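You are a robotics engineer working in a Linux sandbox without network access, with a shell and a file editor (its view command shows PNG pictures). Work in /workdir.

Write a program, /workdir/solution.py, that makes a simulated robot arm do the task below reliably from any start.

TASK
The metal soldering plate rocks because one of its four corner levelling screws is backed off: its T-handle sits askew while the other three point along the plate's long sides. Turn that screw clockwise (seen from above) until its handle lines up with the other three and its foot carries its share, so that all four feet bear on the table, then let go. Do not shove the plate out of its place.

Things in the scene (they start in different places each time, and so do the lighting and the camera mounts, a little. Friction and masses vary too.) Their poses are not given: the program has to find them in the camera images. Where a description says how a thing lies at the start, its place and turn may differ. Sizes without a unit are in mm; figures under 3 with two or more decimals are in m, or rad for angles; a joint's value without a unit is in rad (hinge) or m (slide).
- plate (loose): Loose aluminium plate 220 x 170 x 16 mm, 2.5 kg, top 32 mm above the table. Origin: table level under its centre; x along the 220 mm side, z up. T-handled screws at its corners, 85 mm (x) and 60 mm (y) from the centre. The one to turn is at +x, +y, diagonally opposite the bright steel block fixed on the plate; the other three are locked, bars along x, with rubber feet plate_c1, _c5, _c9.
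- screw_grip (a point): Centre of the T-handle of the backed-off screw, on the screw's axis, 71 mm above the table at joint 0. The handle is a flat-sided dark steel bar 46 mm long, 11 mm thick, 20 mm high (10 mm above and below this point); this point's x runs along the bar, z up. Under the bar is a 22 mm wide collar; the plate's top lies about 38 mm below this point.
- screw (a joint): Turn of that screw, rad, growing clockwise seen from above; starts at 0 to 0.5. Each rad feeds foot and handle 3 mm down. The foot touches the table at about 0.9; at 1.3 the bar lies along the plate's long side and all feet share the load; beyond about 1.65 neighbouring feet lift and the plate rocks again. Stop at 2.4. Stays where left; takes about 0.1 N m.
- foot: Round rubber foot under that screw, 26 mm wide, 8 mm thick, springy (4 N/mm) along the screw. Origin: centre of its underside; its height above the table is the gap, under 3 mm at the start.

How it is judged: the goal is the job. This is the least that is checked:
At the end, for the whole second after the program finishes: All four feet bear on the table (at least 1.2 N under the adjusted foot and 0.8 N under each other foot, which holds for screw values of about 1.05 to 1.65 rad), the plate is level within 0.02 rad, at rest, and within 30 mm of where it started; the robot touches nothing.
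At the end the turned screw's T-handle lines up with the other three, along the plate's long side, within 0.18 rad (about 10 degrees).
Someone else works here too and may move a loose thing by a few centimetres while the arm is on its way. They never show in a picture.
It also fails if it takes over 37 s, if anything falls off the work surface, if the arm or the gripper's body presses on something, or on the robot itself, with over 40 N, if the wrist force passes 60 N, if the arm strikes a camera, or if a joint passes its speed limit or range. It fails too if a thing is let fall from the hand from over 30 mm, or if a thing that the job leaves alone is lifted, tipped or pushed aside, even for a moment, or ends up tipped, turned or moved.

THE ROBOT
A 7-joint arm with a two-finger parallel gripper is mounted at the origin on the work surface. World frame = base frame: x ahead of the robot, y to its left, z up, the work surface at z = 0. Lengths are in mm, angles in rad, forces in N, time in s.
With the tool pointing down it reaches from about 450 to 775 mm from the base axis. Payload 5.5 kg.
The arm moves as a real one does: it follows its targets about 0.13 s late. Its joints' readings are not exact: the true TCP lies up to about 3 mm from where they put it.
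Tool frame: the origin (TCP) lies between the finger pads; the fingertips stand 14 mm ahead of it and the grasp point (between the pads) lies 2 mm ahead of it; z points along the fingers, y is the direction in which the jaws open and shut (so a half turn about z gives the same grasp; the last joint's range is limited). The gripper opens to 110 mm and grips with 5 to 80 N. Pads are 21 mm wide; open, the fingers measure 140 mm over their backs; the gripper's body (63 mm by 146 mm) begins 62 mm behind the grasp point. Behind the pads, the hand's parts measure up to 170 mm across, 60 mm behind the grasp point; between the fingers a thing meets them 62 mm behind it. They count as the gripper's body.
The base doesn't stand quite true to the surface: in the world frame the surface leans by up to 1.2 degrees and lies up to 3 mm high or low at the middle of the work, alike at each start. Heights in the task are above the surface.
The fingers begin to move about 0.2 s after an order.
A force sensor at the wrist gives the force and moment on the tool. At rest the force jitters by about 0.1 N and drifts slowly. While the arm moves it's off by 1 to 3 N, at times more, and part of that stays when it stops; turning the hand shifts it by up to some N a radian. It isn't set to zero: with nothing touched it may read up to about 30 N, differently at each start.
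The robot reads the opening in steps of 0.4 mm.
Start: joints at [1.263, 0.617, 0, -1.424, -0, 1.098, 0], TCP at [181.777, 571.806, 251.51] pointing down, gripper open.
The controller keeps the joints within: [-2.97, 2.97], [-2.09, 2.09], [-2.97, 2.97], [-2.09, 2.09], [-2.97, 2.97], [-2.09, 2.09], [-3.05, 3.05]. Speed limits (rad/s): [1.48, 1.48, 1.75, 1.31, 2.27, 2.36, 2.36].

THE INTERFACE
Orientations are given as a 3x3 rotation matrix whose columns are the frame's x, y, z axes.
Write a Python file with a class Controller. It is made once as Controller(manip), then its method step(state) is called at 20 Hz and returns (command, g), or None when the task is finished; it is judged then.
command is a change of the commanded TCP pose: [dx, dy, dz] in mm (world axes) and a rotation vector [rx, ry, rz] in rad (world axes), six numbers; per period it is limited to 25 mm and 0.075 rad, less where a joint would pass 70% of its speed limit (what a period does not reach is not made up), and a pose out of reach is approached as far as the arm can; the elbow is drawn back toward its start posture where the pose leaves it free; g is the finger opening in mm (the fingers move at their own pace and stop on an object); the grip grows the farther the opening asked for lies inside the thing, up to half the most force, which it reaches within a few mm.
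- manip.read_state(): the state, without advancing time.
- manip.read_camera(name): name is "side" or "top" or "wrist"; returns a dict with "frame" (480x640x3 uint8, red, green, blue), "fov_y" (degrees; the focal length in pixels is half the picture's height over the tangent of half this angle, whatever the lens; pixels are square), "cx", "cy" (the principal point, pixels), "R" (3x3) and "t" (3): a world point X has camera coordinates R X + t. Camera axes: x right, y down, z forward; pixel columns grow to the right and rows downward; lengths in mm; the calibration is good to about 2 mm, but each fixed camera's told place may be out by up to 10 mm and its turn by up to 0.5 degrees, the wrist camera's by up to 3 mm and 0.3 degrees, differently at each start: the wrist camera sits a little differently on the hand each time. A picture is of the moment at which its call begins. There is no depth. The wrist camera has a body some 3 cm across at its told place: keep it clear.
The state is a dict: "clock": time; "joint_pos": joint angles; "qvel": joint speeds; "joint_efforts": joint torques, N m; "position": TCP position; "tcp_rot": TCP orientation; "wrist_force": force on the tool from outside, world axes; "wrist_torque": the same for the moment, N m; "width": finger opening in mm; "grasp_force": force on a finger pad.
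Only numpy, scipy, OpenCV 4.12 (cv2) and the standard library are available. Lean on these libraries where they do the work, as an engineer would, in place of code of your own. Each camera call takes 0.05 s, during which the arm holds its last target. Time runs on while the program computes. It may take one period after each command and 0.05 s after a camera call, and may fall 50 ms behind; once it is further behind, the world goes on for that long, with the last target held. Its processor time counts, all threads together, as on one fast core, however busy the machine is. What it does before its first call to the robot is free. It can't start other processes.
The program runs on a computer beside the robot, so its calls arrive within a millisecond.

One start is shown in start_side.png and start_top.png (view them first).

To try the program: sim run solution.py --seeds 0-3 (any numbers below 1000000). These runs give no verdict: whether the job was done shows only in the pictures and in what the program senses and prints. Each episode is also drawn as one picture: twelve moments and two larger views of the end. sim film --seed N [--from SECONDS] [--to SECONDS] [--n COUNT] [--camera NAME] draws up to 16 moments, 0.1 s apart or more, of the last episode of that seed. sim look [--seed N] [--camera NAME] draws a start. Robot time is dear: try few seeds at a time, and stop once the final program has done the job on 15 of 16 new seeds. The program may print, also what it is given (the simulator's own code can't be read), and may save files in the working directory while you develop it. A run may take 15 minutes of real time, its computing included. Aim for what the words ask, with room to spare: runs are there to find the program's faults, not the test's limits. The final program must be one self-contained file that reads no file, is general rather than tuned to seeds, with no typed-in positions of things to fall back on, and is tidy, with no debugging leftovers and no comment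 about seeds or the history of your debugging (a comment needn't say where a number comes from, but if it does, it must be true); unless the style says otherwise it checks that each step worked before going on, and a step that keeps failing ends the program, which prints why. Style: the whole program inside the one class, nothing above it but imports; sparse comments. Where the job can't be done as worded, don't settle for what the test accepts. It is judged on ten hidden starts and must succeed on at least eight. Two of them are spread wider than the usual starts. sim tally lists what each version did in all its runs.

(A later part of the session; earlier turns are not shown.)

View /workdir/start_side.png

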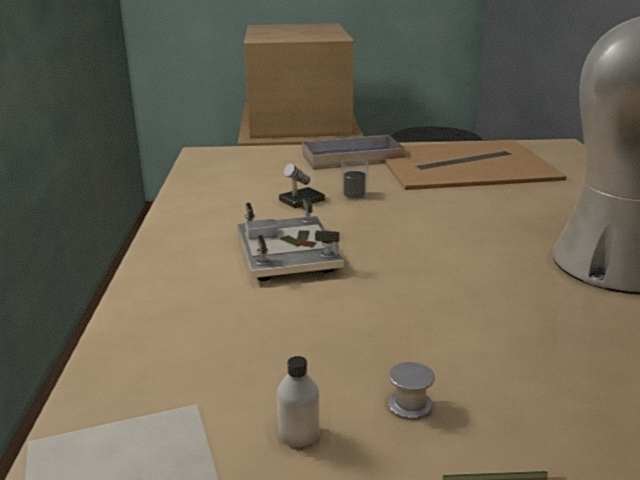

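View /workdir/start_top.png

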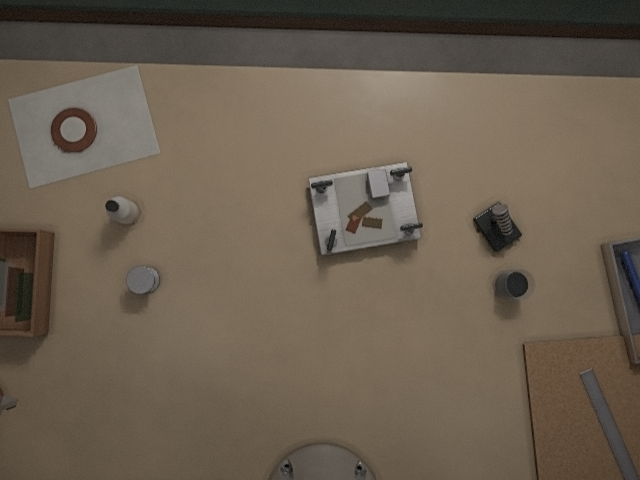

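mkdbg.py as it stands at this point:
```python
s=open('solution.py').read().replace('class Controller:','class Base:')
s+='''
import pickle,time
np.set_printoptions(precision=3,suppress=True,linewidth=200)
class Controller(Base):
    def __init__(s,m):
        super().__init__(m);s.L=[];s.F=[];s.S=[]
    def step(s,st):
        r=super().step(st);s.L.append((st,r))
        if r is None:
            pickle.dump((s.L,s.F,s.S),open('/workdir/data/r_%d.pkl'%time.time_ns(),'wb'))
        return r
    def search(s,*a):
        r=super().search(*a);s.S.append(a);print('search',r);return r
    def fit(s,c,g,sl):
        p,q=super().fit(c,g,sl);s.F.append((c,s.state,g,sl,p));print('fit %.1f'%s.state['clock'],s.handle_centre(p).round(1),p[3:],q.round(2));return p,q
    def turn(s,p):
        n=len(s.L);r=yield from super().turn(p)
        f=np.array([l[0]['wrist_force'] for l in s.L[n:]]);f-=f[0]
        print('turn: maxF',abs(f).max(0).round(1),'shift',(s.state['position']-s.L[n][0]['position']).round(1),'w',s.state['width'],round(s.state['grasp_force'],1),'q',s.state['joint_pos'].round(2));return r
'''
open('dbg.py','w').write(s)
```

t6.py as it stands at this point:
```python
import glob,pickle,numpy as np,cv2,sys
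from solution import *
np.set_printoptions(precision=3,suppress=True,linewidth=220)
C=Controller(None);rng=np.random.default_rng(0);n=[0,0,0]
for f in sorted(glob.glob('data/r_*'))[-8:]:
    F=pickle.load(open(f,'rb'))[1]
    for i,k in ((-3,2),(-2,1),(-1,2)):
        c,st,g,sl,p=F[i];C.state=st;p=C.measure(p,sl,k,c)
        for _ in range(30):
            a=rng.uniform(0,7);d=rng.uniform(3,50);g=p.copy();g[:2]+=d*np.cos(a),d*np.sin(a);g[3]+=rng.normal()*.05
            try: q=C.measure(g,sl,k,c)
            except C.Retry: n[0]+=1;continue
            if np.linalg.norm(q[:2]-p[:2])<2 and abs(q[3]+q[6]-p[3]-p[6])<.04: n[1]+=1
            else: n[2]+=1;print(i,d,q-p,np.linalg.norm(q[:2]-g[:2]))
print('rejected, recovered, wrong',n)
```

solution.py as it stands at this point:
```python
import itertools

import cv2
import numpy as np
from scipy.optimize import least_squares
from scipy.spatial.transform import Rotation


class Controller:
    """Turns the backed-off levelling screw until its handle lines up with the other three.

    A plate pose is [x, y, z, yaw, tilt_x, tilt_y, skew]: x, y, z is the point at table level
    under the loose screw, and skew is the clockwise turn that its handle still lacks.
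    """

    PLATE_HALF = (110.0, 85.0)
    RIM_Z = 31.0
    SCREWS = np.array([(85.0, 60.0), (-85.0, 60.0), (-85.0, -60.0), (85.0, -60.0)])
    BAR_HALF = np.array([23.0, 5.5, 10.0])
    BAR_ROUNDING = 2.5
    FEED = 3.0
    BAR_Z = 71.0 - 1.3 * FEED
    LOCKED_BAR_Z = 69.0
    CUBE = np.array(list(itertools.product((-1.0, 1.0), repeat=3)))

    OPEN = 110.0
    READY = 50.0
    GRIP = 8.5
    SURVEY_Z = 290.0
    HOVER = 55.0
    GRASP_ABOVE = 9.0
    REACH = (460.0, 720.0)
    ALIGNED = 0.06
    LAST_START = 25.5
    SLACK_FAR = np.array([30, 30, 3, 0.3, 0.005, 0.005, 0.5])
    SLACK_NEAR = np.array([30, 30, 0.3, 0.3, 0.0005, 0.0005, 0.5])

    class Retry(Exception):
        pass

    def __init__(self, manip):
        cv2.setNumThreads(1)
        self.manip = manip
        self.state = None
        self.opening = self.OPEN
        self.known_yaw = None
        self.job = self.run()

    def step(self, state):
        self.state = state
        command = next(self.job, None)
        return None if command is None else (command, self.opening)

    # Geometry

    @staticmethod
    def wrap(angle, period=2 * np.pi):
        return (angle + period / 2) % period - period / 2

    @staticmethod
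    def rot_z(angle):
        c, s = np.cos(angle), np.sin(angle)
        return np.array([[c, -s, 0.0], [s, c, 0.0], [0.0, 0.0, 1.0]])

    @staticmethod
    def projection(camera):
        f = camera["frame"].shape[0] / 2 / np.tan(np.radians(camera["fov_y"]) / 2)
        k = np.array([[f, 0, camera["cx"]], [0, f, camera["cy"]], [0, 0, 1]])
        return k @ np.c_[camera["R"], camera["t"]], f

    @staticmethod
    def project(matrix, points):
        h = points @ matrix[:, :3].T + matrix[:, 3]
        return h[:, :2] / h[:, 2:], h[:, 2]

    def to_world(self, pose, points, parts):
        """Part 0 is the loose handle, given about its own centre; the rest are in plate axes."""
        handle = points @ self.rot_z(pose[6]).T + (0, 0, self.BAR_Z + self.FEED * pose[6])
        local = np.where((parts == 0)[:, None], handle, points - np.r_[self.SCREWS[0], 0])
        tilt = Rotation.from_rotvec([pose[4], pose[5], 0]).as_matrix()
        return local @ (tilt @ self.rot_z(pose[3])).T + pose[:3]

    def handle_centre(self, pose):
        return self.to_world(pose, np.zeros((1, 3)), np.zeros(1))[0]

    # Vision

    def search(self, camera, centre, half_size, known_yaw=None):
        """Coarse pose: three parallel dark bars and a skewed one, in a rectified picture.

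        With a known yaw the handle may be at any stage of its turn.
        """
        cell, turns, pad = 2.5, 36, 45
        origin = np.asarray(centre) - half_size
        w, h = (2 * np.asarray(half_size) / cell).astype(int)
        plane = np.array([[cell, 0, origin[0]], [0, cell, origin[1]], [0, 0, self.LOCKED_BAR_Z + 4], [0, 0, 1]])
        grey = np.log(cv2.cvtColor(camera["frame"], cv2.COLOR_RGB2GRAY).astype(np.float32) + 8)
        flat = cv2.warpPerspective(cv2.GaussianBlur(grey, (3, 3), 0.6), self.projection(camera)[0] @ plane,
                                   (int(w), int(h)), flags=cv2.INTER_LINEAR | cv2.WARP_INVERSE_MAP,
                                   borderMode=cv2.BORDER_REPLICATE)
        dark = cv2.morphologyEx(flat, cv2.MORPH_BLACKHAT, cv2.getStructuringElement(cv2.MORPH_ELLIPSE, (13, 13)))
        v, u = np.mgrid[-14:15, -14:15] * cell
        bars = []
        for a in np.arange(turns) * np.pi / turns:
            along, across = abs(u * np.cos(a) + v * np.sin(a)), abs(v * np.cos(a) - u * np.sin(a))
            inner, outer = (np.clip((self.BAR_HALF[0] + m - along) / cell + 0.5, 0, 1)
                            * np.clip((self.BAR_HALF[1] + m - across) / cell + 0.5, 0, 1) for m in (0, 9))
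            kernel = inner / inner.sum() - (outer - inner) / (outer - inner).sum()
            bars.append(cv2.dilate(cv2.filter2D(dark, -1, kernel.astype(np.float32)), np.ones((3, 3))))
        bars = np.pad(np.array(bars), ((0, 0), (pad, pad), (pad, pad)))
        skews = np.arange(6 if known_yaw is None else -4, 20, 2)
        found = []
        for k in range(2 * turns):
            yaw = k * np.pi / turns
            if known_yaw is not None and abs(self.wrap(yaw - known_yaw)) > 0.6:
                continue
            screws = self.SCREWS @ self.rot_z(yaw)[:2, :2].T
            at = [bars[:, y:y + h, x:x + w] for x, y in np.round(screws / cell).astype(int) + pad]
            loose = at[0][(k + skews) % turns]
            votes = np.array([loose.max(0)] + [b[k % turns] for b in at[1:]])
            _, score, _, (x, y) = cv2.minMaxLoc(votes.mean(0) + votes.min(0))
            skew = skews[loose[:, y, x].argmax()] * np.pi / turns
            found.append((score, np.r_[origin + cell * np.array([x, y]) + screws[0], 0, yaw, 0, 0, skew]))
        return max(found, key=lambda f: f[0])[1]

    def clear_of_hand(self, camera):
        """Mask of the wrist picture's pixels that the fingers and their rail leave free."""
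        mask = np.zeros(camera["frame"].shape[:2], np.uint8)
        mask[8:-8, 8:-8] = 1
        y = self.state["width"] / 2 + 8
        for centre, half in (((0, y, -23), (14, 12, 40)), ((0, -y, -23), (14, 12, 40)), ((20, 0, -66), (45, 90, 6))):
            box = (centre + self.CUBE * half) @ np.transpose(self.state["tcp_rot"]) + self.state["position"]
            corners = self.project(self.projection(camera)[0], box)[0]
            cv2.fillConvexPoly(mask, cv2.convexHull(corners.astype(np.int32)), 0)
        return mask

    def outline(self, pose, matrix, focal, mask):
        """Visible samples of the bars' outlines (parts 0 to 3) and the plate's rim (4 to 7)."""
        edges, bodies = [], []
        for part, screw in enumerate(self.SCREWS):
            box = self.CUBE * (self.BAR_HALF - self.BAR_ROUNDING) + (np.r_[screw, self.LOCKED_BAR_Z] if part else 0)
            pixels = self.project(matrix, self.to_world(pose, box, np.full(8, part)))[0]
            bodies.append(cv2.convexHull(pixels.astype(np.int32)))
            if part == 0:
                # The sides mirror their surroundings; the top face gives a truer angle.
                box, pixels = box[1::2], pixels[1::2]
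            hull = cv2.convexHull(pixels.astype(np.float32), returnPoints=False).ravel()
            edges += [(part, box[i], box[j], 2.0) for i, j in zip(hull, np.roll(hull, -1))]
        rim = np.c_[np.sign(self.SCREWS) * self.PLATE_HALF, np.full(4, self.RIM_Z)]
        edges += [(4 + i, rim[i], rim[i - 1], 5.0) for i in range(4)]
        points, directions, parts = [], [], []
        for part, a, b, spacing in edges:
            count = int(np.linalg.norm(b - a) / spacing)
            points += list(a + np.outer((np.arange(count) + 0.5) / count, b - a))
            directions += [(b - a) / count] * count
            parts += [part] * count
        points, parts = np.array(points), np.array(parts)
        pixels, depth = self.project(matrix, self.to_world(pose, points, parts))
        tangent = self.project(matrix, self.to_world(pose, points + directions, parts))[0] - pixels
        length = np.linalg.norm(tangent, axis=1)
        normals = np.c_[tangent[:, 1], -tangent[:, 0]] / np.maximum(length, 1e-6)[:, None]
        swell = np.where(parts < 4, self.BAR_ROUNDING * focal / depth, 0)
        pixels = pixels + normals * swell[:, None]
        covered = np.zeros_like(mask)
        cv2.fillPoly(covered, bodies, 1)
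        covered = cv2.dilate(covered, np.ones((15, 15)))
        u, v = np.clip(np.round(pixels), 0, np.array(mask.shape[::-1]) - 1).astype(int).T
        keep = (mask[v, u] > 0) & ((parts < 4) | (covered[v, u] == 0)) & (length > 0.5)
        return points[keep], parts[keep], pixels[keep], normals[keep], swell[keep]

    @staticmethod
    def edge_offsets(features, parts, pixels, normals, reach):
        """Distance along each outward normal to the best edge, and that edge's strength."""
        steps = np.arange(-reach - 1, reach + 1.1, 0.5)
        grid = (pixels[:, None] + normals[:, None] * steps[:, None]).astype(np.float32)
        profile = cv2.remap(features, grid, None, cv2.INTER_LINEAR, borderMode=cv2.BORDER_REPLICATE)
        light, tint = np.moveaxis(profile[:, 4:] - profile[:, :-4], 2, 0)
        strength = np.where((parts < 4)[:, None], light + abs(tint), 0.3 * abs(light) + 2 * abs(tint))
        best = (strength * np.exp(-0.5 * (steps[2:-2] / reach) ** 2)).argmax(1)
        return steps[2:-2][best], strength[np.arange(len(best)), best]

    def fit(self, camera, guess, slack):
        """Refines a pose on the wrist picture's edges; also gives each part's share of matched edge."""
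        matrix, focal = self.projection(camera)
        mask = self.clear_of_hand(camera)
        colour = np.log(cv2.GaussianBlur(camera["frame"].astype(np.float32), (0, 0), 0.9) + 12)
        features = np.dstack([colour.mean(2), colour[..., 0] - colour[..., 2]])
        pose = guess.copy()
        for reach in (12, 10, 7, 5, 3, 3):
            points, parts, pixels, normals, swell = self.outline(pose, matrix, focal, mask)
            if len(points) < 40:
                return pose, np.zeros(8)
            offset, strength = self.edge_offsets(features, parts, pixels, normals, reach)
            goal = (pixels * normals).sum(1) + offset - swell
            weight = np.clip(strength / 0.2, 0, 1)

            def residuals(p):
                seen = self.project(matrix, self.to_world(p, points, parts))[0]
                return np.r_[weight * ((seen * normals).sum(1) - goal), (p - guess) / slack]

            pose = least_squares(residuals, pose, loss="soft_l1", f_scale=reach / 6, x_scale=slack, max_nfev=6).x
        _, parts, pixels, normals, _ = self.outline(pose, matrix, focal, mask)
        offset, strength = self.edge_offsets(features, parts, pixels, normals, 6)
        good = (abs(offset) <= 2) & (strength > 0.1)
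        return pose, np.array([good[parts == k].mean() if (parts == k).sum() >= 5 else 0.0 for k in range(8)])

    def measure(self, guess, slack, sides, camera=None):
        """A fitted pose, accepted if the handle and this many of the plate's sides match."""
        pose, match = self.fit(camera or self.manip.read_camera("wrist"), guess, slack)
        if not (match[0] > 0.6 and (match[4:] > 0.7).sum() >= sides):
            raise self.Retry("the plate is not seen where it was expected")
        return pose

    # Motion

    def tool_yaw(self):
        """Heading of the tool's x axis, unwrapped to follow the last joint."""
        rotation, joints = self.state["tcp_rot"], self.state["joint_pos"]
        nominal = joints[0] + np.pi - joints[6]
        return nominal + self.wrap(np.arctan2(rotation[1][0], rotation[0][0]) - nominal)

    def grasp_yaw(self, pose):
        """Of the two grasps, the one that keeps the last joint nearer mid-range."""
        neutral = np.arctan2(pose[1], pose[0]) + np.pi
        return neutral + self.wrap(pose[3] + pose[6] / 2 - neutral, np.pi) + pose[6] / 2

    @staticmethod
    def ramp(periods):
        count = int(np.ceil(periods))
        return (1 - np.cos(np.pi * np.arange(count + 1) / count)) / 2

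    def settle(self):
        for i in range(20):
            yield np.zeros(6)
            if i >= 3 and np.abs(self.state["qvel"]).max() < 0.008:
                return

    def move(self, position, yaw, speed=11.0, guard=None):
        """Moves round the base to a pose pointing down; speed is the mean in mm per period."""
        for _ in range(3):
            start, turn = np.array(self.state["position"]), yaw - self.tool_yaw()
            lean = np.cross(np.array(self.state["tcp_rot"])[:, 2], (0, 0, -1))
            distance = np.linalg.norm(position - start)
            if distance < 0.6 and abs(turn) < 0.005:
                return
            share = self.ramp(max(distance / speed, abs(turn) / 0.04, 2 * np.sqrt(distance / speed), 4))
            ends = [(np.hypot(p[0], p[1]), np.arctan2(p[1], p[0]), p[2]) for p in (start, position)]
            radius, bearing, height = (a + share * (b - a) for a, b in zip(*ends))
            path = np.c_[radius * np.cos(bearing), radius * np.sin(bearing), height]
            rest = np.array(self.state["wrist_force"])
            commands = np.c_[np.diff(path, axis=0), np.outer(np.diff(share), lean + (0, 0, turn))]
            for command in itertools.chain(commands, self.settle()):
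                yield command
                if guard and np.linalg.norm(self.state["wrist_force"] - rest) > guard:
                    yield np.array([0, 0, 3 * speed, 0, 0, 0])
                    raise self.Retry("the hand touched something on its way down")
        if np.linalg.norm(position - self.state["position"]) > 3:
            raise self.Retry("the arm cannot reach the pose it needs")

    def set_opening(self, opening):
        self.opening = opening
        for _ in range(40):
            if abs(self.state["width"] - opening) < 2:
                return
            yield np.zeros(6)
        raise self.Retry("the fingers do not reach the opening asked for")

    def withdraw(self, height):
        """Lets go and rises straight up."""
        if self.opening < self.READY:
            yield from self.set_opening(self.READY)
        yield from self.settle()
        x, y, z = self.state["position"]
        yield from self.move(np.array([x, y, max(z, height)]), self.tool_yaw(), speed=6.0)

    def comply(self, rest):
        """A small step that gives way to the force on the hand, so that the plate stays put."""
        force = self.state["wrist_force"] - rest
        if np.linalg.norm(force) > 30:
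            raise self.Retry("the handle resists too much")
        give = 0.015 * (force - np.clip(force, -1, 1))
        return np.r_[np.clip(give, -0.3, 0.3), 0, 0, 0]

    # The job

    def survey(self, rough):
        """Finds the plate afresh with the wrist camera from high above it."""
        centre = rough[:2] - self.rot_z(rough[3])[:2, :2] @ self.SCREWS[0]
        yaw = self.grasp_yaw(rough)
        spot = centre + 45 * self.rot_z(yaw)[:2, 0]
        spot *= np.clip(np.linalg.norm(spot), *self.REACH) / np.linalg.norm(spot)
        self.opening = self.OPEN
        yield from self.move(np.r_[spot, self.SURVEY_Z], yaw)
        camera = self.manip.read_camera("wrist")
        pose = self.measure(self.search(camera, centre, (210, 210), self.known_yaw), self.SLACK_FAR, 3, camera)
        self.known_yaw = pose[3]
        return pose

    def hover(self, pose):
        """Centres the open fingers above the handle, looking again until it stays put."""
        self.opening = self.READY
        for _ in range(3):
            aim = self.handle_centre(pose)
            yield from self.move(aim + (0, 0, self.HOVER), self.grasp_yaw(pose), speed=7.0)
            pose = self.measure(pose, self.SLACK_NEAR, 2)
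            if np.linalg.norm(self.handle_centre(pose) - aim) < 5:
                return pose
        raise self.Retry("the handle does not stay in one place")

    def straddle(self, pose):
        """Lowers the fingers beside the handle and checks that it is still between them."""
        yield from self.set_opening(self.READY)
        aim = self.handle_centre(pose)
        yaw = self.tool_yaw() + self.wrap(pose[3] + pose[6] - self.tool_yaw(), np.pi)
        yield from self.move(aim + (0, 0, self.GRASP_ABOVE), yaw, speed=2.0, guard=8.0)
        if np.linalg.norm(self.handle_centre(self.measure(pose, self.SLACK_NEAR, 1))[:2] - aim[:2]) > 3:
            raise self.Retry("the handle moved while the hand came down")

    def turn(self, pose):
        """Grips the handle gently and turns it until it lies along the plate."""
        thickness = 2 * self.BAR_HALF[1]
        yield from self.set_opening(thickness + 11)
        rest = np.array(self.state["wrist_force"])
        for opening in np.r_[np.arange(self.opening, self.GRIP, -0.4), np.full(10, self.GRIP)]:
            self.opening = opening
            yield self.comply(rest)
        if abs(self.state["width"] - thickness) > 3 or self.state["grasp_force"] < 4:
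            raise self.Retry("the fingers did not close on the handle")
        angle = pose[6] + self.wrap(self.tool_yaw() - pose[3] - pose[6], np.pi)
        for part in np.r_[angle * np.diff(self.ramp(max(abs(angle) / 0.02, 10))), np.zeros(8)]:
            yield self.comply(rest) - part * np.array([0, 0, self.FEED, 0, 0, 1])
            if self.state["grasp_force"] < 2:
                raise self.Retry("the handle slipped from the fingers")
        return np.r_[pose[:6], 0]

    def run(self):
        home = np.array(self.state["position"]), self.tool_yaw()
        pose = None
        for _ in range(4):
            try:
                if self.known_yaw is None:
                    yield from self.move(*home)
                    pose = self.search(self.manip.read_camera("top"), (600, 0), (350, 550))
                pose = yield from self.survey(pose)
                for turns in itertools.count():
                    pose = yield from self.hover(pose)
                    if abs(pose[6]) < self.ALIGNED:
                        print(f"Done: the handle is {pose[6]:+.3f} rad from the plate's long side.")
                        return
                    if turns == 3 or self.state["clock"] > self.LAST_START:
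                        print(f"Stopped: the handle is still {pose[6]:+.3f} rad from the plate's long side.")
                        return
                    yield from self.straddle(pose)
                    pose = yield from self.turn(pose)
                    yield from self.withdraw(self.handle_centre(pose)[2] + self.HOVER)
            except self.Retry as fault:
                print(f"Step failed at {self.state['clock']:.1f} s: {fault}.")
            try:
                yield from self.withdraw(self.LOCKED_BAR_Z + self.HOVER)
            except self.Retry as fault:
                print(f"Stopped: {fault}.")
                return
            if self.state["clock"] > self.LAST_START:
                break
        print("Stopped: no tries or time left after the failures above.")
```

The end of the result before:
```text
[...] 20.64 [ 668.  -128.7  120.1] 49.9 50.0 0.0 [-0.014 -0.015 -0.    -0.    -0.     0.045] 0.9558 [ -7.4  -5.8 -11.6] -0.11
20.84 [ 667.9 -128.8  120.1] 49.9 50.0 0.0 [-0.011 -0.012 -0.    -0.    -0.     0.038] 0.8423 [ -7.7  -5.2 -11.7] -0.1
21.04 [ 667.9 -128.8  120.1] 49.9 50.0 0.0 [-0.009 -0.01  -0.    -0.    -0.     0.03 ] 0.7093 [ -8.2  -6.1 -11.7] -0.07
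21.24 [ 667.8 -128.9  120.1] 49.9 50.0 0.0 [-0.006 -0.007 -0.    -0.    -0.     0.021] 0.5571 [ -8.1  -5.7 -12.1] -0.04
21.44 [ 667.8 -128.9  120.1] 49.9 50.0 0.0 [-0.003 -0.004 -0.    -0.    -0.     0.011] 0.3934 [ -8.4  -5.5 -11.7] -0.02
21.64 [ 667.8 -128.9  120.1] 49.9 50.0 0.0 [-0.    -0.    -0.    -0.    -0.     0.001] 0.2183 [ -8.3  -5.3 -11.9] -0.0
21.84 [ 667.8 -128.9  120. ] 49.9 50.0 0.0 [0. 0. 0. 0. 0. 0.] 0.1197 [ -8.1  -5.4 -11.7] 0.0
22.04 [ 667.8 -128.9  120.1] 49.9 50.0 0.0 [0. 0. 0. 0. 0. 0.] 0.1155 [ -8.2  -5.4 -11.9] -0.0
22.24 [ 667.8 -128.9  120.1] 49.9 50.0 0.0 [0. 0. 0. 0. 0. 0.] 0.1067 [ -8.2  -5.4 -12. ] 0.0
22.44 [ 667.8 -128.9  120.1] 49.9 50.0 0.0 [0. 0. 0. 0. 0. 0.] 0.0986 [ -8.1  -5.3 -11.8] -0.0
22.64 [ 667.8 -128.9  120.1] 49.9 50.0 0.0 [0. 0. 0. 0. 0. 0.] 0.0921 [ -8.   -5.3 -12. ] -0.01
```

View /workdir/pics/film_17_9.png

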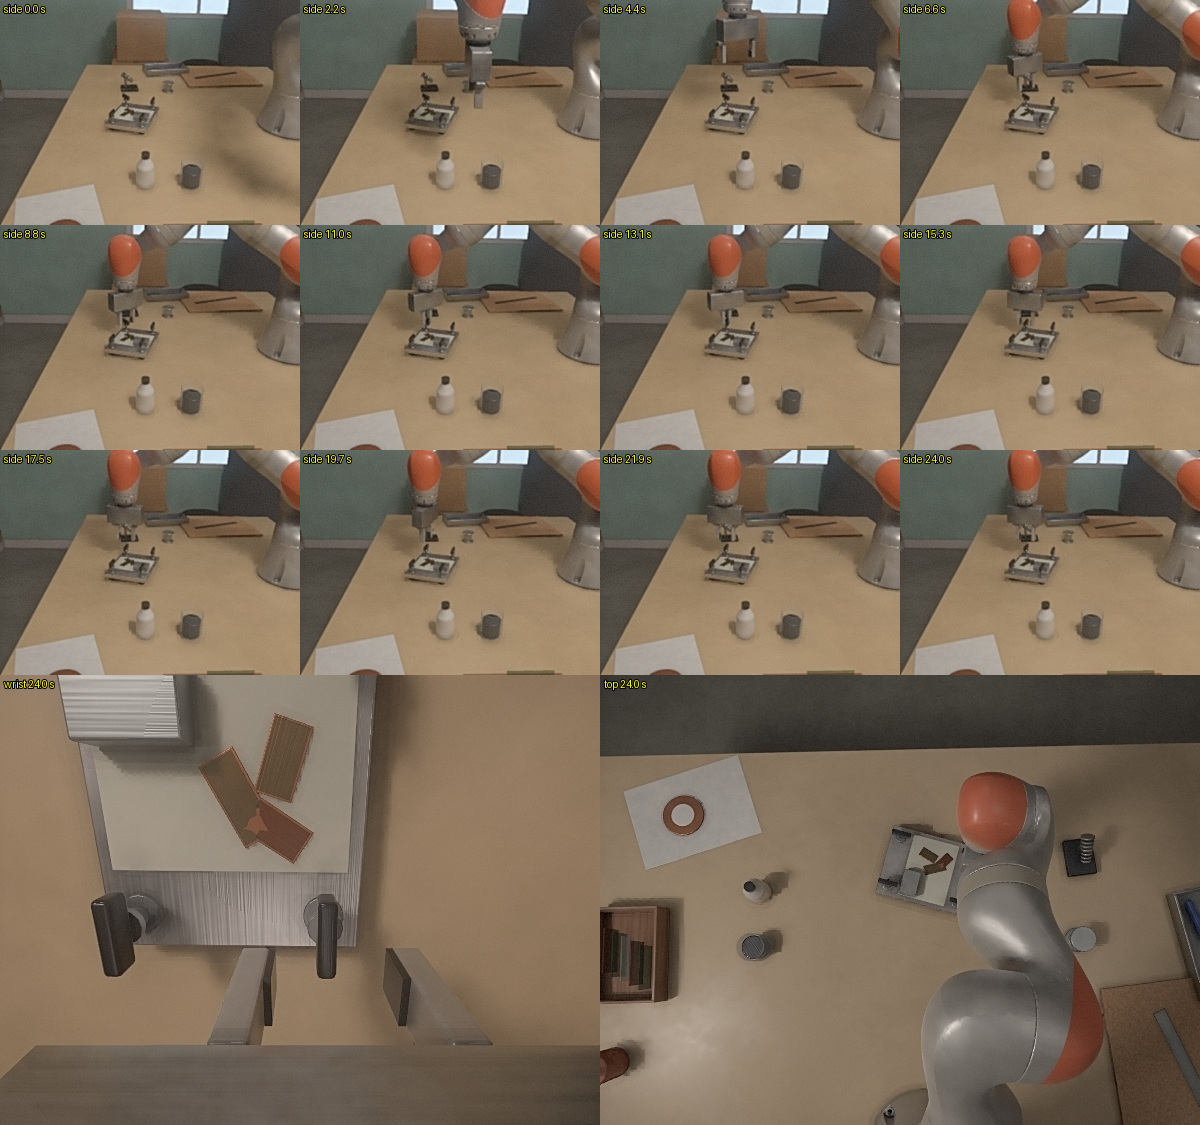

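```bash
cd /workdir; python3 - <<'E'
s=open('solution.py').read()
def rep(a,b):
    global s
    assert a in s,a
    s=s.replace(a,b)
a=s.index("    def measure(");b=s.index("    # Motion")
s=s[:a]+'''    def look(self, guess, sides):
        """A close look: the handle and this many of the two sides beside it must match."""
        pose, match = self.fit(self.manip.read_camera("wrist"), guess, self.SLACK_NEAR)
        if match[0] < 0.6 or (match[4:6] > 0.6).sum() < sides or abs(pose[2] - guess[2]) > 3.5:
            raise self.Retry("the plate is not seen where it was expected")
        return pose

'''+s[b:]
rep('''        pose = self.measure(self.search(camera, centre, (210, 210), self.known_yaw), self.SLACK_FAR, 3, camera)
''','''        pose, match = self.fit(camera, self.search(camera, centre, (210, 210), self.known_yaw), self.SLACK_FAR)
        if match[:4].mean() < 0.5 or (match[4:] > 0.7).sum() < 3:
            raise self.Retry("the plate is not found under the hand")
''')
rep("self.measure(pose, self.SLACK_NEAR, 2)","self.look(pose, sides=2)")
rep("self.measure(pose, self.SLACK_NEAR, 1)","self.look(pose, sides=1)")
rep('''        """Of the two grasps, the one that keeps the last joint nearer mid-range."""
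        neutral = np.arctan2(pose[1], pose[0]) + np.pi
''','''        """The nearer of the two grasps, unless the turn would take the last joint near its limit."""
        neutral = np.arctan2(pose[1], pose[0]) + np.pi
        near = self.tool_yaw() + self.wrap(pose[3] + pose[6] - self.tool_yaw(), np.pi)
        if max(abs(near - neutral), abs(near - pose[6] - neutral)) < 2.4:
            return near
''')
rep('''        for i in range(20):
            yield np.zeros(6)
            if i >= 3 and np.abs(self.state["qvel"]).max() < 0.008:
                return
''','''        for i in range(20):
            position, yaw = np.array(self.state["position"]), self.tool_yaw()
            yield np.zeros(6)
            still = np.linalg.norm(self.state["position"] - position) < 0.08 and abs(self.tool_yaw() - yaw) < 0.001
            if still and i >= 3:
                return
''')
rep("HOVER = 55.0","HOVER = 48.0")
rep("speed=2.0, guard=8.0","speed=1.3, guard=6.0")
rep("np.array([0, 0, 3 * speed, 0, 0, 0])","np.array([0, 0, 10.0, 0, 0, 0])")
open('solution.py','w').write(s)
s=open('t6.py').read().replace("C.measure(p,sl,k,c)","C.look(p,k)").replace("C.measure(g,sl,k,c)","C.look(g,k)").replace("C.state=st;","C.state=st;C.manip=type('M',(),{'read_camera':lambda s,n:c})();")
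open('t6.py','w').write(s)
E
python3 t6.py; python3 mkdbg.py
cp dbg.py f1.py; cat >> f1.py <<'E'
    n=0
    def survey(s,r):
        p=yield from super().survey(r)
        if s.n==0: p[:2]+=(25,-20)
        s.n+=1;return p
E
cp dbg.py f2.py; cat >> f2.py <<'E'
    n=0
    def straddle(s,p):
        p=p.copy()
        if s.n==0:
            p[:2]+=30*s.rot_z(p[3]+p[6])[:2,1]
            yield from s.move(s.handle_centre(p)+(0,0,s.HOVER),s.tool_yaw())
        s.n+=1;yield from super().straddle(p)
E
sim run f1.py --seeds 13; sim run f2.py --seeds 14
```

```text
-2 9.991908574927402 [ 5.277  0.96   0.839  0.023  0.     0.    -0.021] 4.941836525352992
-2 6.105877346031512 [ 5.211  0.963  1.04   0.022  0.     0.    -0.02 ] 0.8348197391493064
-2 20.850641686345668 [ 7.468 26.832  0.007 -0.002  0.    -0.    -0.027] 7.008608009019842
-2 18.537630237699958 [ -9.383 -18.978   0.045   0.001   0.     -0.      0.347] 6.274980497803935
rejected, recovered, wrong [623, 93, 4]
seed 13: ran (19.46 s, 0.31 s of it while the program computed)
  peaks (forces smoothed over 0.04 s; joint_speed as a share of its limit): {'wrist_N': 5.2, 'joint_speed': 0.47}
  printed:
    search [513.457 187.105   0.      2.531   0.      0.      1.396]
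    search [508.457 182.105   0.      2.531   0.      0.      1.222]
    fit 3.3 [508.1 180.7  71.6] [ 2.547  0.002 -0.008  1.281] [0.96 0.93 0.93 0.98 1.   1.   1.   1.  ]
    fit 5.0 [534.  162.3  71.2] [ 2.542  0.002 -0.008  1.337] [0.   0.   0.   0.29 0.03 0.92 0.   0.  ]
    Step failed at 5.0 s: the plate is not seen where it was expected.
    search [506.144 180.035   0.      2.531   0.      0.      1.222]
    fit 6.5 [508.  180.4  71.8] [ 2.548  0.004 -0.008  1.28 ] [0.85 0.93 0.98 0.9  1.   1.   1.   1.  ]
    fit 8.3 [507.2 180.2  71.7] [ 2.549  0.004 -0.009  1.261] [0.93 0.   0.   0.8  1.   1.   0.   0.  ]
    fit 10.2 [507.1 180.2  71.7] [ 2.548  0.004 -0.01   1.256] [0.85 0.   0.   0.8  1.   1.   0.   0.  ]
    turn: maxF [3.7 3.5 2.2] shift [-1.   0.4 -4. ] w 10.642999999999999 40.0 q [ 0.47  0.78 -0.17 -1.71  0.19  0.67  0.79]
    fit 18.1 [505.  178.9  68.6] [ 2.555  0.004 -0.009  0.001] [1.   0.   0.   0.95 1.   1.   0.   0.75]
    Done: the handle is +0.001 rad from the plate's long side.
seed 13 drawn, picture: /workdir/pics/film_18_13.png
1 run
seed 14: ran (22.4 s, 0.3 s of it while the program computed)
  peaks (forces smoothed over 0.04 s; joint_speed as a share of its limit): {'wrist_N': 13.37, 'joint_speed': 0.54}
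  printed:
    search [587.637 172.406   0.      1.484   0.      0.      1.047]
    search [595.137 164.906   0.      1.484   0.      0.      0.873]
    fit 4.0 [599.3 166.4  70.6] [ 1.44   0.007 -0.011  0.983] [1.   0.92 0.95 0.9  1.   1.   1.   1.  ]
    fit 6.0 [600.1 164.7  70.1] [ 1.437  0.008 -0.011  0.986] [0.96 0.   0.   0.   1.   1.   0.   0.  ]
    Step failed at 7.7 s: the hand touched something on its way down.
    search [594.151 165.353   0.      1.484   0.      0.      0.873]
    fit 10.0 [599.4 166.1  70.4] [ 1.44   0.008 -0.012  0.984] [1.   0.83 0.9  0.87 1.   1.   1.   1.  ]
    fit 12.0 [600.1 164.6  70.2] [ 1.437  0.008 -0.012  0.981] [0.93 0.   0.   0.   1.   1.   0.   0.  ]
    fit 13.8 [600.5 164.1  70.2] [ 1.433  0.008 -0.012  0.985] [0.93 0.   0.   0.   1.   1.   0.   0.  ]
    turn: maxF [3.8 2.3 3. ] shift [-1.6 -0.3 -3.1] w 10.642999999999999 40.0 q [ 0.35  0.91 -0.13 -1.42  0.14  0.82 -1.26]
    fit 21.1 [599.2 164.3  67.9] [ 1.435  0.008 -0.012  0.003] [0.98 0.   0.   0.83 1.   1.   0.   1.  ]
    Done: the handle is +0.003 rad from the plate's long side.
seed 14 drawn, picture: /workdir/pics/film_19_14.png
1 run
```

```bash
cd /workdir; python3 - <<'E'
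s=open('solution.py').read()
def rep(a,b):
    global s
    assert a in s,a
    s=s.replace(a,b)
a=s.index("        yaw = self.grasp_yaw(rough)");b=s.index("        self.opening = self.OPEN\n        yield from self.move(np.r_[spot")
s=s[:a]+'''        # Face as for the grasp, unless another heading brings the viewpoint within reach.
        yaws = np.arctan2(centre[1], centre[0]) + np.pi + np.linspace(-2.2, 2.2, 45)
        spots = centre + 45 * np.c_[np.cos(yaws), np.sin(yaws)]
        radii = np.linalg.norm(spots, axis=1)
        reached = np.clip(radii, *self.SURVEY_REACH)
        best = np.argmin(abs(radii - reached) + 20 * abs(yaws - self.grasp_yaw(rough)))
'''+s[b:]
rep("self.move(np.r_[spot, self.SURVEY_Z], yaw)","self.move(np.r_[spots[best] * reached[best] / radii[best], self.SURVEY_Z], yaws[best])")
rep("    REACH = (460.0, 720.0)\n","")
rep("    SURVEY_Z = 290.0\n","    SURVEY_Z = 290.0\n    SURVEY_REACH = (395.0, 745.0)\n")
open('solution.py','w').write(s)
E
cat solution.py; sim run solution.py --seeds 100-107
```

```text
import itertools

import cv2
import numpy as np
from scipy.optimize import least_squares
from scipy.spatial.transform import Rotation


class Controller:
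    """Turns the backed-off levelling screw until its handle lines up with the other three.

    A plate pose is [x, y, z, yaw, tilt_x, tilt_y, skew]: x, y, z is the point at table level
    under the loose screw, and skew is the clockwise turn that its handle still lacks.
    """

    PLATE_HALF = (110.0, 85.0)
    RIM_Z = 31.0
    SCREWS = np.array([(85.0, 60.0), (-85.0, 60.0), (-85.0, -60.0), (85.0, -60.0)])
    BAR_HALF = np.array([23.0, 5.5, 10.0])
    BAR_ROUNDING = 2.5
    FEED = 3.0
    BAR_Z = 71.0 - 1.3 * FEED
    LOCKED_BAR_Z = 69.0
    CUBE = np.array(list(itertools.product((-1.0, 1.0), repeat=3)))

    OPEN = 110.0
    READY = 50.0
    GRIP = 8.5
    SURVEY_Z = 290.0
    SURVEY_REACH = (395.0, 745.0)
    HOVER = 48.0
    GRASP_ABOVE = 9.0
    ALIGNED = 0.06
    LAST_START = 25.5
    SLACK_FAR = np.array([30, 30, 3, 0.3, 0.005, 0.005, 0.5])
    SLACK_NEAR = np.array([30, 30, 0.3, 0.3, 0.0005, 0.0005, 0.5])

    class Retry(Exception):
        pass

    def __init__(self, manip):
        cv2.setNumThreads(1)
        self.manip = manip
        self.state = None
        self.opening = self.OPEN
        self.known_yaw = None
        self.job = self.run()

    def step(self, state):
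        self.state = state
        command = next(self.job, None)
        return None if command is None else (command, self.opening)

    # Geometry

    @staticmethod
    def wrap(angle, period=2 * np.pi):
        return (angle + period / 2) % period - period / 2

    @staticmethod
    def rot_z(angle):
        c, s = np.cos(angle), np.sin(angle)
        return np.array([[c, -s, 0.0], [s, c, 0.0], [0.0, 0.0, 1.0]])

    @staticmethod
    def projection(camera):
        f = camera["frame"].shape[0] / 2 / np.tan(np.radians(camera["fov_y"]) / 2)
        k = np.array([[f, 0, camera["cx"]], [0, f, camera["cy"]], [0, 0, 1]])
        return k @ np.c_[camera["R"], camera["t"]], f

    @staticmethod
    def project(matrix, points):
        h = points @ matrix[:, :3].T + matrix[:, 3]
        return h[:, :2] / h[:, 2:], h[:, 2]

    def to_world(self, pose, points, parts):
        """Part 0 is the loose handle, given about its own centre; the rest are in plate axes."""
        handle = points @ self.rot_z(pose[6]).T + (0, 0, self.BAR_Z + self.FEED * pose[6])
        local = np.where((parts == 0)[:, None], handle, points - np.r_[self.SCREWS[0], 0])
        tilt = Rotation.from_rotvec([pose[4], pose[5], 0]).as_matrix()
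        return local @ (tilt @ self.rot_z(pose[3])).T + pose[:3]

    def handle_centre(self, pose):
        return self.to_world(pose, np.zeros((1, 3)), np.zeros(1))[0]

    # Vision

    def search(self, camera, centre, half_size, known_yaw=None):
        """Coarse pose: three parallel dark bars and a skewed one, in a rectified picture.

        With a known yaw the handle may be at any stage of its turn.
        """
        cell, turns, pad = 2.5, 36, 45
        origin = np.asarray(centre) - half_size
        w, h = (2 * np.asarray(half_size) / cell).astype(int)
        plane = np.array([[cell, 0, origin[0]], [0, cell, origin[1]], [0, 0, self.LOCKED_BAR_Z + 4], [0, 0, 1]])
        grey = np.log(cv2.cvtColor(camera["frame"], cv2.COLOR_RGB2GRAY).astype(np.float32) + 8)
        flat = cv2.warpPerspective(cv2.GaussianBlur(grey, (3, 3), 0.6), self.projection(camera)[0] @ plane,
                                   (int(w), int(h)), flags=cv2.INTER_LINEAR | cv2.WARP_INVERSE_MAP,
                                   borderMode=cv2.BORDER_REPLICATE)
        dark = cv2.morphologyEx(flat, cv2.MORPH_BLACKHAT, cv2.getStructuringElement(cv2.MORPH_ELLIPSE, (13, 13)))
        v, u = np.mgrid[-14:15, -14:15] * cell
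        bars = []
        for a in np.arange(turns) * np.pi / turns:
            along, across = abs(u * np.cos(a) + v * np.sin(a)), abs(v * np.cos(a) - u * np.sin(a))
            inner, outer = (np.clip((self.BAR_HALF[0] + m - along) / cell + 0.5, 0, 1)
                            * np.clip((self.BAR_HALF[1] + m - across) / cell + 0.5, 0, 1) for m in (0, 9))
            kernel = inner / inner.sum() - (outer - inner) / (outer - inner).sum()
            bars.append(cv2.dilate(cv2.filter2D(dark, -1, kernel.astype(np.float32)), np.ones((3, 3))))
        bars = np.pad(np.array(bars), ((0, 0), (pad, pad), (pad, pad)))
        skews = np.arange(6 if known_yaw is None else -4, 20, 2)
        found = []
        for k in range(2 * turns):
            yaw = k * np.pi / turns
            if known_yaw is not None and abs(self.wrap(yaw - known_yaw)) > 0.6:
                continue
            screws = self.SCREWS @ self.rot_z(yaw)[:2, :2].T
            at = [bars[:, y:y + h, x:x + w] for x, y in np.round(screws / cell).astype(int) + pad]
            loose = at[0][(k + skews) % turns]
            votes = np.array([loose.max(0)] + [b[k % turns] for b in at[1:]])
            _, score, _, (x, y) = cv2.minMaxLoc(votes.mean(0) + votes.min(0))
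            skew = skews[loose[:, y, x].argmax()] * np.pi / turns
            found.append((score, np.r_[origin + cell * np.array([x, y]) + screws[0], 0, yaw, 0, 0, skew]))
        return max(found, key=lambda f: f[0])[1]

    def clear_of_hand(self, camera):
        """Mask of the wrist picture's pixels that the fingers and their rail leave free."""
        mask = np.zeros(camera["frame"].shape[:2], np.uint8)
        mask[8:-8, 8:-8] = 1
        y = self.state["width"] / 2 + 8
        for centre, half in (((0, y, -23), (14, 12, 40)), ((0, -y, -23), (14, 12, 40)), ((20, 0, -66), (45, 90, 6))):
            box = (centre + self.CUBE * half) @ np.transpose(self.state["tcp_rot"]) + self.state["position"]
            corners = self.project(self.projection(camera)[0], box)[0]
            cv2.fillConvexPoly(mask, cv2.convexHull(corners.astype(np.int32)), 0)
        return mask

    def outline(self, pose, matrix, focal, mask):
        """Visible samples of the bars' outlines (parts 0 to 3) and the plate's rim (4 to 7)."""
        edges, bodies = [], []
        for part, screw in enumerate(self.SCREWS):
            box = self.CUBE * (self.BAR_HALF - self.BAR_ROUNDING) + (np.r_[screw, self.LOCKED_BAR_Z] if part else 0)
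            pixels = self.project(matrix, self.to_world(pose, box, np.full(8, part)))[0]
            bodies.append(cv2.convexHull(pixels.astype(np.int32)))
            if part == 0:
                # The sides mirror their surroundings; the top face gives a truer angle.
                box, pixels = box[1::2], pixels[1::2]
            hull = cv2.convexHull(pixels.astype(np.float32), returnPoints=False).ravel()
            edges += [(part, box[i], box[j], 2.0) for i, j in zip(hull, np.roll(hull, -1))]
        rim = np.c_[np.sign(self.SCREWS) * self.PLATE_HALF, np.full(4, self.RIM_Z)]
        edges += [(4 + i, rim[i], rim[i - 1], 5.0) for i in range(4)]
        points, directions, parts = [], [], []
        for part, a, b, spacing in edges:
            count = int(np.linalg.norm(b - a) / spacing)
            points += list(a + np.outer((np.arange(count) + 0.5) / count, b - a))
            directions += [(b - a) / count] * count
            parts += [part] * count
        points, parts = np.array(points), np.array(parts)
        pixels, depth = self.project(matrix, self.to_world(pose, points, parts))
        tangent = self.project(matrix, self.to_world(pose, points + directions, parts))[0] - pixels
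        length = np.linalg.norm(tangent, axis=1)
        normals = np.c_[tangent[:, 1], -tangent[:, 0]] / np.maximum(length, 1e-6)[:, None]
        swell = np.where(parts < 4, self.BAR_ROUNDING * focal / depth, 0)
        pixels = pixels + normals * swell[:, None]
        covered = np.zeros_like(mask)
        cv2.fillPoly(covered, bodies, 1)
        covered = cv2.dilate(covered, np.ones((15, 15)))
        u, v = np.clip(np.round(pixels), 0, np.array(mask.shape[::-1]) - 1).astype(int).T
        keep = (mask[v, u] > 0) & ((parts < 4) | (covered[v, u] == 0)) & (length > 0.5)
        return points[keep], parts[keep], pixels[keep], normals[keep], swell[keep]

    @staticmethod
    def edge_offsets(features, parts, pixels, normals, reach):
        """Distance along each outward normal to the best edge, and that edge's strength."""
        steps = np.arange(-reach - 1, reach + 1.1, 0.5)
        grid = (pixels[:, None] + normals[:, None] * steps[:, None]).astype(np.float32)
        profile = cv2.remap(features, grid, None, cv2.INTER_LINEAR, borderMode=cv2.BORDER_REPLICATE)
        light, tint = np.moveaxis(profile[:, 4:] - profile[:, :-4], 2, 0)
        strength = np.where((parts < 4)[:, None], light + abs(tint), 0.3 * abs(light) + 2 * abs(tint))
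        best = (strength * np.exp(-0.5 * (steps[2:-2] / reach) ** 2)).argmax(1)
        return steps[2:-2][best], strength[np.arange(len(best)), best]

    def fit(self, camera, guess, slack):
        """Refines a pose on the wrist picture's edges; also gives each part's share of matched edge."""
        matrix, focal = self.projection(camera)
        mask = self.clear_of_hand(camera)
        colour = np.log(cv2.GaussianBlur(camera["frame"].astype(np.float32), (0, 0), 0.9) + 12)
        features = np.dstack([colour.mean(2), colour[..., 0] - colour[..., 2]])
        pose = guess.copy()
        for reach in (12, 10, 7, 5, 3, 3):
            points, parts, pixels, normals, swell = self.outline(pose, matrix, focal, mask)
            if len(points) < 40:
                return pose, np.zeros(8)
            offset, strength = self.edge_offsets(features, parts, pixels, normals, reach)
            goal = (pixels * normals).sum(1) + offset - swell
            weight = np.clip(strength / 0.2, 0, 1)

            def residuals(p):
                seen = self.project(matrix, self.to_world(p, points, parts))[0]
                return np.r_[weight * ((seen * normals).sum(1) - goal), (p - guess) / slack]

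            pose = least_squares(residuals, pose, loss="soft_l1", f_scale=reach / 6, x_scale=slack, max_nfev=6).x
        _, parts, pixels, normals, _ = self.outline(pose, matrix, focal, mask)
        offset, strength = self.edge_offsets(features, parts, pixels, normals, 6)
        good = (abs(offset) <= 2) & (strength > 0.1)
        return pose, np.array([good[parts == k].mean() if (parts == k).sum() >= 5 else 0.0 for k in range(8)])

    def look(self, guess, sides):
        """A close look: the handle and this many of the two sides beside it must match."""
        pose, match = self.fit(self.manip.read_camera("wrist"), guess, self.SLACK_NEAR)
        if match[0] < 0.6 or (match[4:6] > 0.6).sum() < sides or abs(pose[2] - guess[2]) > 3.5:
            raise self.Retry("the plate is not seen where it was expected")
        return pose

    # Motion

    def tool_yaw(self):
        """Heading of the tool's x axis, unwrapped to follow the last joint."""
        rotation, joints = self.state["tcp_rot"], self.state["joint_pos"]
        nominal = joints[0] + np.pi - joints[6]
        return nominal + self.wrap(np.arctan2(rotation[1][0], rotation[0][0]) - nominal)

    def grasp_yaw(self, pose):
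        """The nearer of the two grasps, unless the turn would take the last joint near its limit."""
        neutral = np.arctan2(pose[1], pose[0]) + np.pi
        near = self.tool_yaw() + self.wrap(pose[3] + pose[6] - self.tool_yaw(), np.pi)
        if max(abs(near - neutral), abs(near - pose[6] - neutral)) < 2.4:
            return near
        return neutral + self.wrap(pose[3] + pose[6] / 2 - neutral, np.pi) + pose[6] / 2

    @staticmethod
    def ramp(periods):
        count = int(np.ceil(periods))
        return (1 - np.cos(np.pi * np.arange(count + 1) / count)) / 2

    def settle(self):
        for i in range(20):
            position, yaw = np.array(self.state["position"]), self.tool_yaw()
            yield np.zeros(6)
            still = np.linalg.norm(self.state["position"] - position) < 0.08 and abs(self.tool_yaw() - yaw) < 0.001
            if still and i >= 3:
                return

    def move(self, position, yaw, speed=11.0, guard=None):
        """Moves round the base to a pose pointing down; speed is the mean in mm per period."""
        for _ in range(3):
            start, turn = np.array(self.state["position"]), yaw - self.tool_yaw()
            lean = np.cross(np.array(self.state["tcp_rot"])[:, 2], (0, 0, -1))
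            distance = np.linalg.norm(position - start)
            if distance < 0.6 and abs(turn) < 0.005:
                return
            share = self.ramp(max(distance / speed, abs(turn) / 0.04, 2 * np.sqrt(distance / speed), 4))
            ends = [(np.hypot(p[0], p[1]), np.arctan2(p[1], p[0]), p[2]) for p in (start, position)]
            radius, bearing, height = (a + share * (b - a) for a, b in zip(*ends))
            path = np.c_[radius * np.cos(bearing), radius * np.sin(bearing), height]
            rest = np.array(self.state["wrist_force"])
            commands = np.c_[np.diff(path, axis=0), np.outer(np.diff(share), lean + (0, 0, turn))]
            for command in itertools.chain(commands, self.settle()):
                yield command
                if guard and np.linalg.norm(self.state["wrist_force"] - rest) > guard:
                    yield np.array([0, 0, 10.0, 0, 0, 0])
                    raise self.Retry("the hand touched something on its way down")
        if np.linalg.norm(position - self.state["position"]) > 3:
            raise self.Retry("the arm cannot reach the pose it needs")

    def set_opening(self, opening):
        self.opening = opening
        for _ in range(40):
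            if abs(self.state["width"] - opening) < 2:
                return
            yield np.zeros(6)
        raise self.Retry("the fingers do not reach the opening asked for")

    def withdraw(self, height):
        """Lets go and rises straight up."""
        if self.opening < self.READY:
            yield from self.set_opening(self.READY)
        yield from self.settle()
        x, y, z = self.state["position"]
        yield from self.move(np.array([x, y, max(z, height)]), self.tool_yaw(), speed=6.0)

    def comply(self, rest):
        """A small step that gives way to the force on the hand, so that the plate stays put."""
        force = self.state["wrist_force"] - rest
        if np.linalg.norm(force) > 30:
            raise self.Retry("the handle resists too much")
        give = 0.015 * (force - np.clip(force, -1, 1))
        return np.r_[np.clip(give, -0.3, 0.3), 0, 0, 0]

    # The job

    def survey(self, rough):
        """Finds the plate afresh with the wrist camera from high above it."""
        centre = rough[:2] - self.rot_z(rough[3])[:2, :2] @ self.SCREWS[0]
        # Face as for the grasp, unless another heading brings the viewpoint within reach.
        yaws = np.arctan2(centre[1], centre[0]) + np.pi + np.linspace(-2.2, 2.2, 45)
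        spots = centre + 45 * np.c_[np.cos(yaws), np.sin(yaws)]
        radii = np.linalg.norm(spots, axis=1)
        reached = np.clip(radii, *self.SURVEY_REACH)
        best = np.argmin(abs(radii - reached) + 20 * abs(yaws - self.grasp_yaw(rough)))
        self.opening = self.OPEN
        yield from self.move(np.r_[spots[best] * reached[best] / radii[best], self.SURVEY_Z], yaws[best])
        camera = self.manip.read_camera("wrist")
        pose, match = self.fit(camera, self.search(camera, centre, (210, 210), self.known_yaw), self.SLACK_FAR)
        if match[:4].mean() < 0.5 or (match[4:] > 0.7).sum() < 3:
            raise self.Retry("the plate is not found under the hand")
        self.known_yaw = pose[3]
        return pose

    def hover(self, pose):
        """Centres the open fingers above the handle, looking again until it stays put."""
        self.opening = self.READY
        for _ in range(3):
            aim = self.handle_centre(pose)
            yield from self.move(aim + (0, 0, self.HOVER), self.grasp_yaw(pose), speed=7.0)
            pose = self.look(pose, sides=2)
            if np.linalg.norm(self.handle_centre(pose) - aim) < 5:
                return pose
        raise self.Retry("the handle does not stay in one place")

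    def straddle(self, pose):
        """Lowers the fingers beside the handle and checks that it is still between them."""
        yield from self.set_opening(self.READY)
        aim = self.handle_centre(pose)
        yaw = self.tool_yaw() + self.wrap(pose[3] + pose[6] - self.tool_yaw(), np.pi)
        yield from self.move(aim + (0, 0, self.GRASP_ABOVE), yaw, speed=1.3, guard=6.0)
        if np.linalg.norm(self.handle_centre(self.look(pose, sides=1))[:2] - aim[:2]) > 3:
            raise self.Retry("the handle moved while the hand came down")

    def turn(self, pose):
        """Grips the handle gently and turns it until it lies along the plate."""
        thickness = 2 * self.BAR_HALF[1]
        yield from self.set_opening(thickness + 11)
        rest = np.array(self.state["wrist_force"])
        for opening in np.r_[np.arange(self.opening, self.GRIP, -0.4), np.full(10, self.GRIP)]:
            self.opening = opening
            yield self.comply(rest)
        if abs(self.state["width"] - thickness) > 3 or self.state["grasp_force"] < 4:
            raise self.Retry("the fingers did not close on the handle")
        angle = pose[6] + self.wrap(self.tool_yaw() - pose[3] - pose[6], np.pi)
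        for part in np.r_[angle * np.diff(self.ramp(max(abs(angle) / 0.02, 10))), np.zeros(8)]:
            yield self.comply(rest) - part * np.array([0, 0, self.FEED, 0, 0, 1])
            if self.state["grasp_force"] < 2:
                raise self.Retry("the handle slipped from the fingers")
        return np.r_[pose[:6], 0]

    def run(self):
        home = np.array(self.state["position"]), self.tool_yaw()
        pose = None
        for _ in range(4):
            try:
                if self.known_yaw is None:
                    yield from self.move(*home)
                    pose = self.search(self.manip.read_camera("top"), (600, 0), (350, 550))
                pose = yield from self.survey(pose)
                for turns in itertools.count():
                    pose = yield from self.hover(pose)
                    if abs(pose[6]) < self.ALIGNED:
                        print(f"Done: the handle is {pose[6]:+.3f} rad from the plate's long side.")
                        return
                    if turns == 3 or self.state["clock"] > self.LAST_START:
                        print(f"Stopped: the handle is still {pose[6]:+.3f} rad from the plate's long side.")
                        return
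                    yield from self.straddle(pose)
                    pose = yield from self.turn(pose)
                    yield from self.withdraw(self.handle_centre(pose)[2] + self.HOVER)
            except self.Retry as fault:
                print(f"Step failed at {self.state['clock']:.1f} s: {fault}.")
            try:
                yield from self.withdraw(self.LOCKED_BAR_Z + self.HOVER)
            except self.Retry as fault:
                print(f"Stopped: {fault}.")
                return
            if self.state["clock"] > self.LAST_START:
                break
        print("Stopped: no tries or time left after the failures above.")
seed 100: ran (15.97 s, 0.32 s of it while the program computed)
  peaks (forces smoothed over 0.04 s; joint_speed as a share of its limit): {'wrist_N': 3.31, 'joint_speed': 0.42}
  printed:
    Done: the handle is -0.002 rad from the plate's long side.
seed 101: ran (16.22 s, 0.33 s of it while the program computed)
  peaks (forces smoothed over 0.04 s; joint_speed as a share of its limit): {'wrist_N': 4.05, 'joint_speed': 0.38}
  printed:
    Done: the handle is +0.008 rad from the plate's long side.
seed 102: ran (31.17 s, 0.32 s of it while the program computed)
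  peaks (forces smoothed over 0.04 s; joint_speed as a share of its limit): {'wrist_N': 2.15, 'joint_speed': 0.5}
  printed:
    Step failed at 9.8 s: the fingers did not close on the handle.
    Step failed at 19.2 s: the fingers did not close on the handle.
    Step failed at 28.5 s: the fingers did not close on the handle.
    Stopped: no tries or time left after the failures above.
seed 103: ran (16.42 s, 0.33 s of it while the program computed)
  peaks (forces smoothed over 0.04 s; joint_speed as a share of its limit): {'wrist_N': 4.09, 'joint_speed': 0.37}
  printed:
    Done: the handle is +0.014 rad from the plate's long side.
seed 104: ran (16.31 s, 0.31 s of it while the program computed)
  peaks (forces smoothed over 0.04 s; joint_speed as a share of its limit): {'wrist_N': 3.76, 'joint_speed': 0.38}
  printed:
    Done: the handle is +0.008 rad from the plate's long side.
seed 105: ran (16.27 s, 0.28 s of it while the program computed)
  peaks (forces smoothed over 0.04 s; joint_speed as a share of its limit): {'wrist_N': 5.21, 'joint_speed': 0.42}
  printed:
    Done: the handle is +0.006 rad from the plate's long side.
seed 106: ran (15.48 s, 0.23 s of it while the program computed)
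  peaks (forces smoothed over 0.04 s; joint_speed as a share of its limit): {'wrist_N': 2.88, 'joint_speed': 0.37}
  printed:
    Done: the handle is +0.007 rad from the plate's long side.
seed 107: ran (17.02 s, 0.22 s of it while the program computed)
  peaks (forces smoothed over 0.04 s; joint_speed as a share of its limit): {'wrist_N': 4.21, 'joint_speed': 0.42}
  printed:
    Done: the handle is +0.001 rad from the plate's long side.
seed 100 drawn, picture: /workdir/pics/film_27_100.png
seed 101 drawn, picture: /workdir/pics/film_27_101.png
seed 102 drawn, picture: /workdir/pics/film_27_102.png
seed 103 drawn, picture: /workdir/pics/film_27_103.png
seed 104 drawn, picture: /workdir/pics/film_27_104.png
seed 105 drawn, picture: /workdir/pics/film_27_105.png
seed 106 drawn, picture: /workdir/pics/film_27_106.png
seed 107 drawn, picture: /workdir/pics/film_27_107.png
8 run
```

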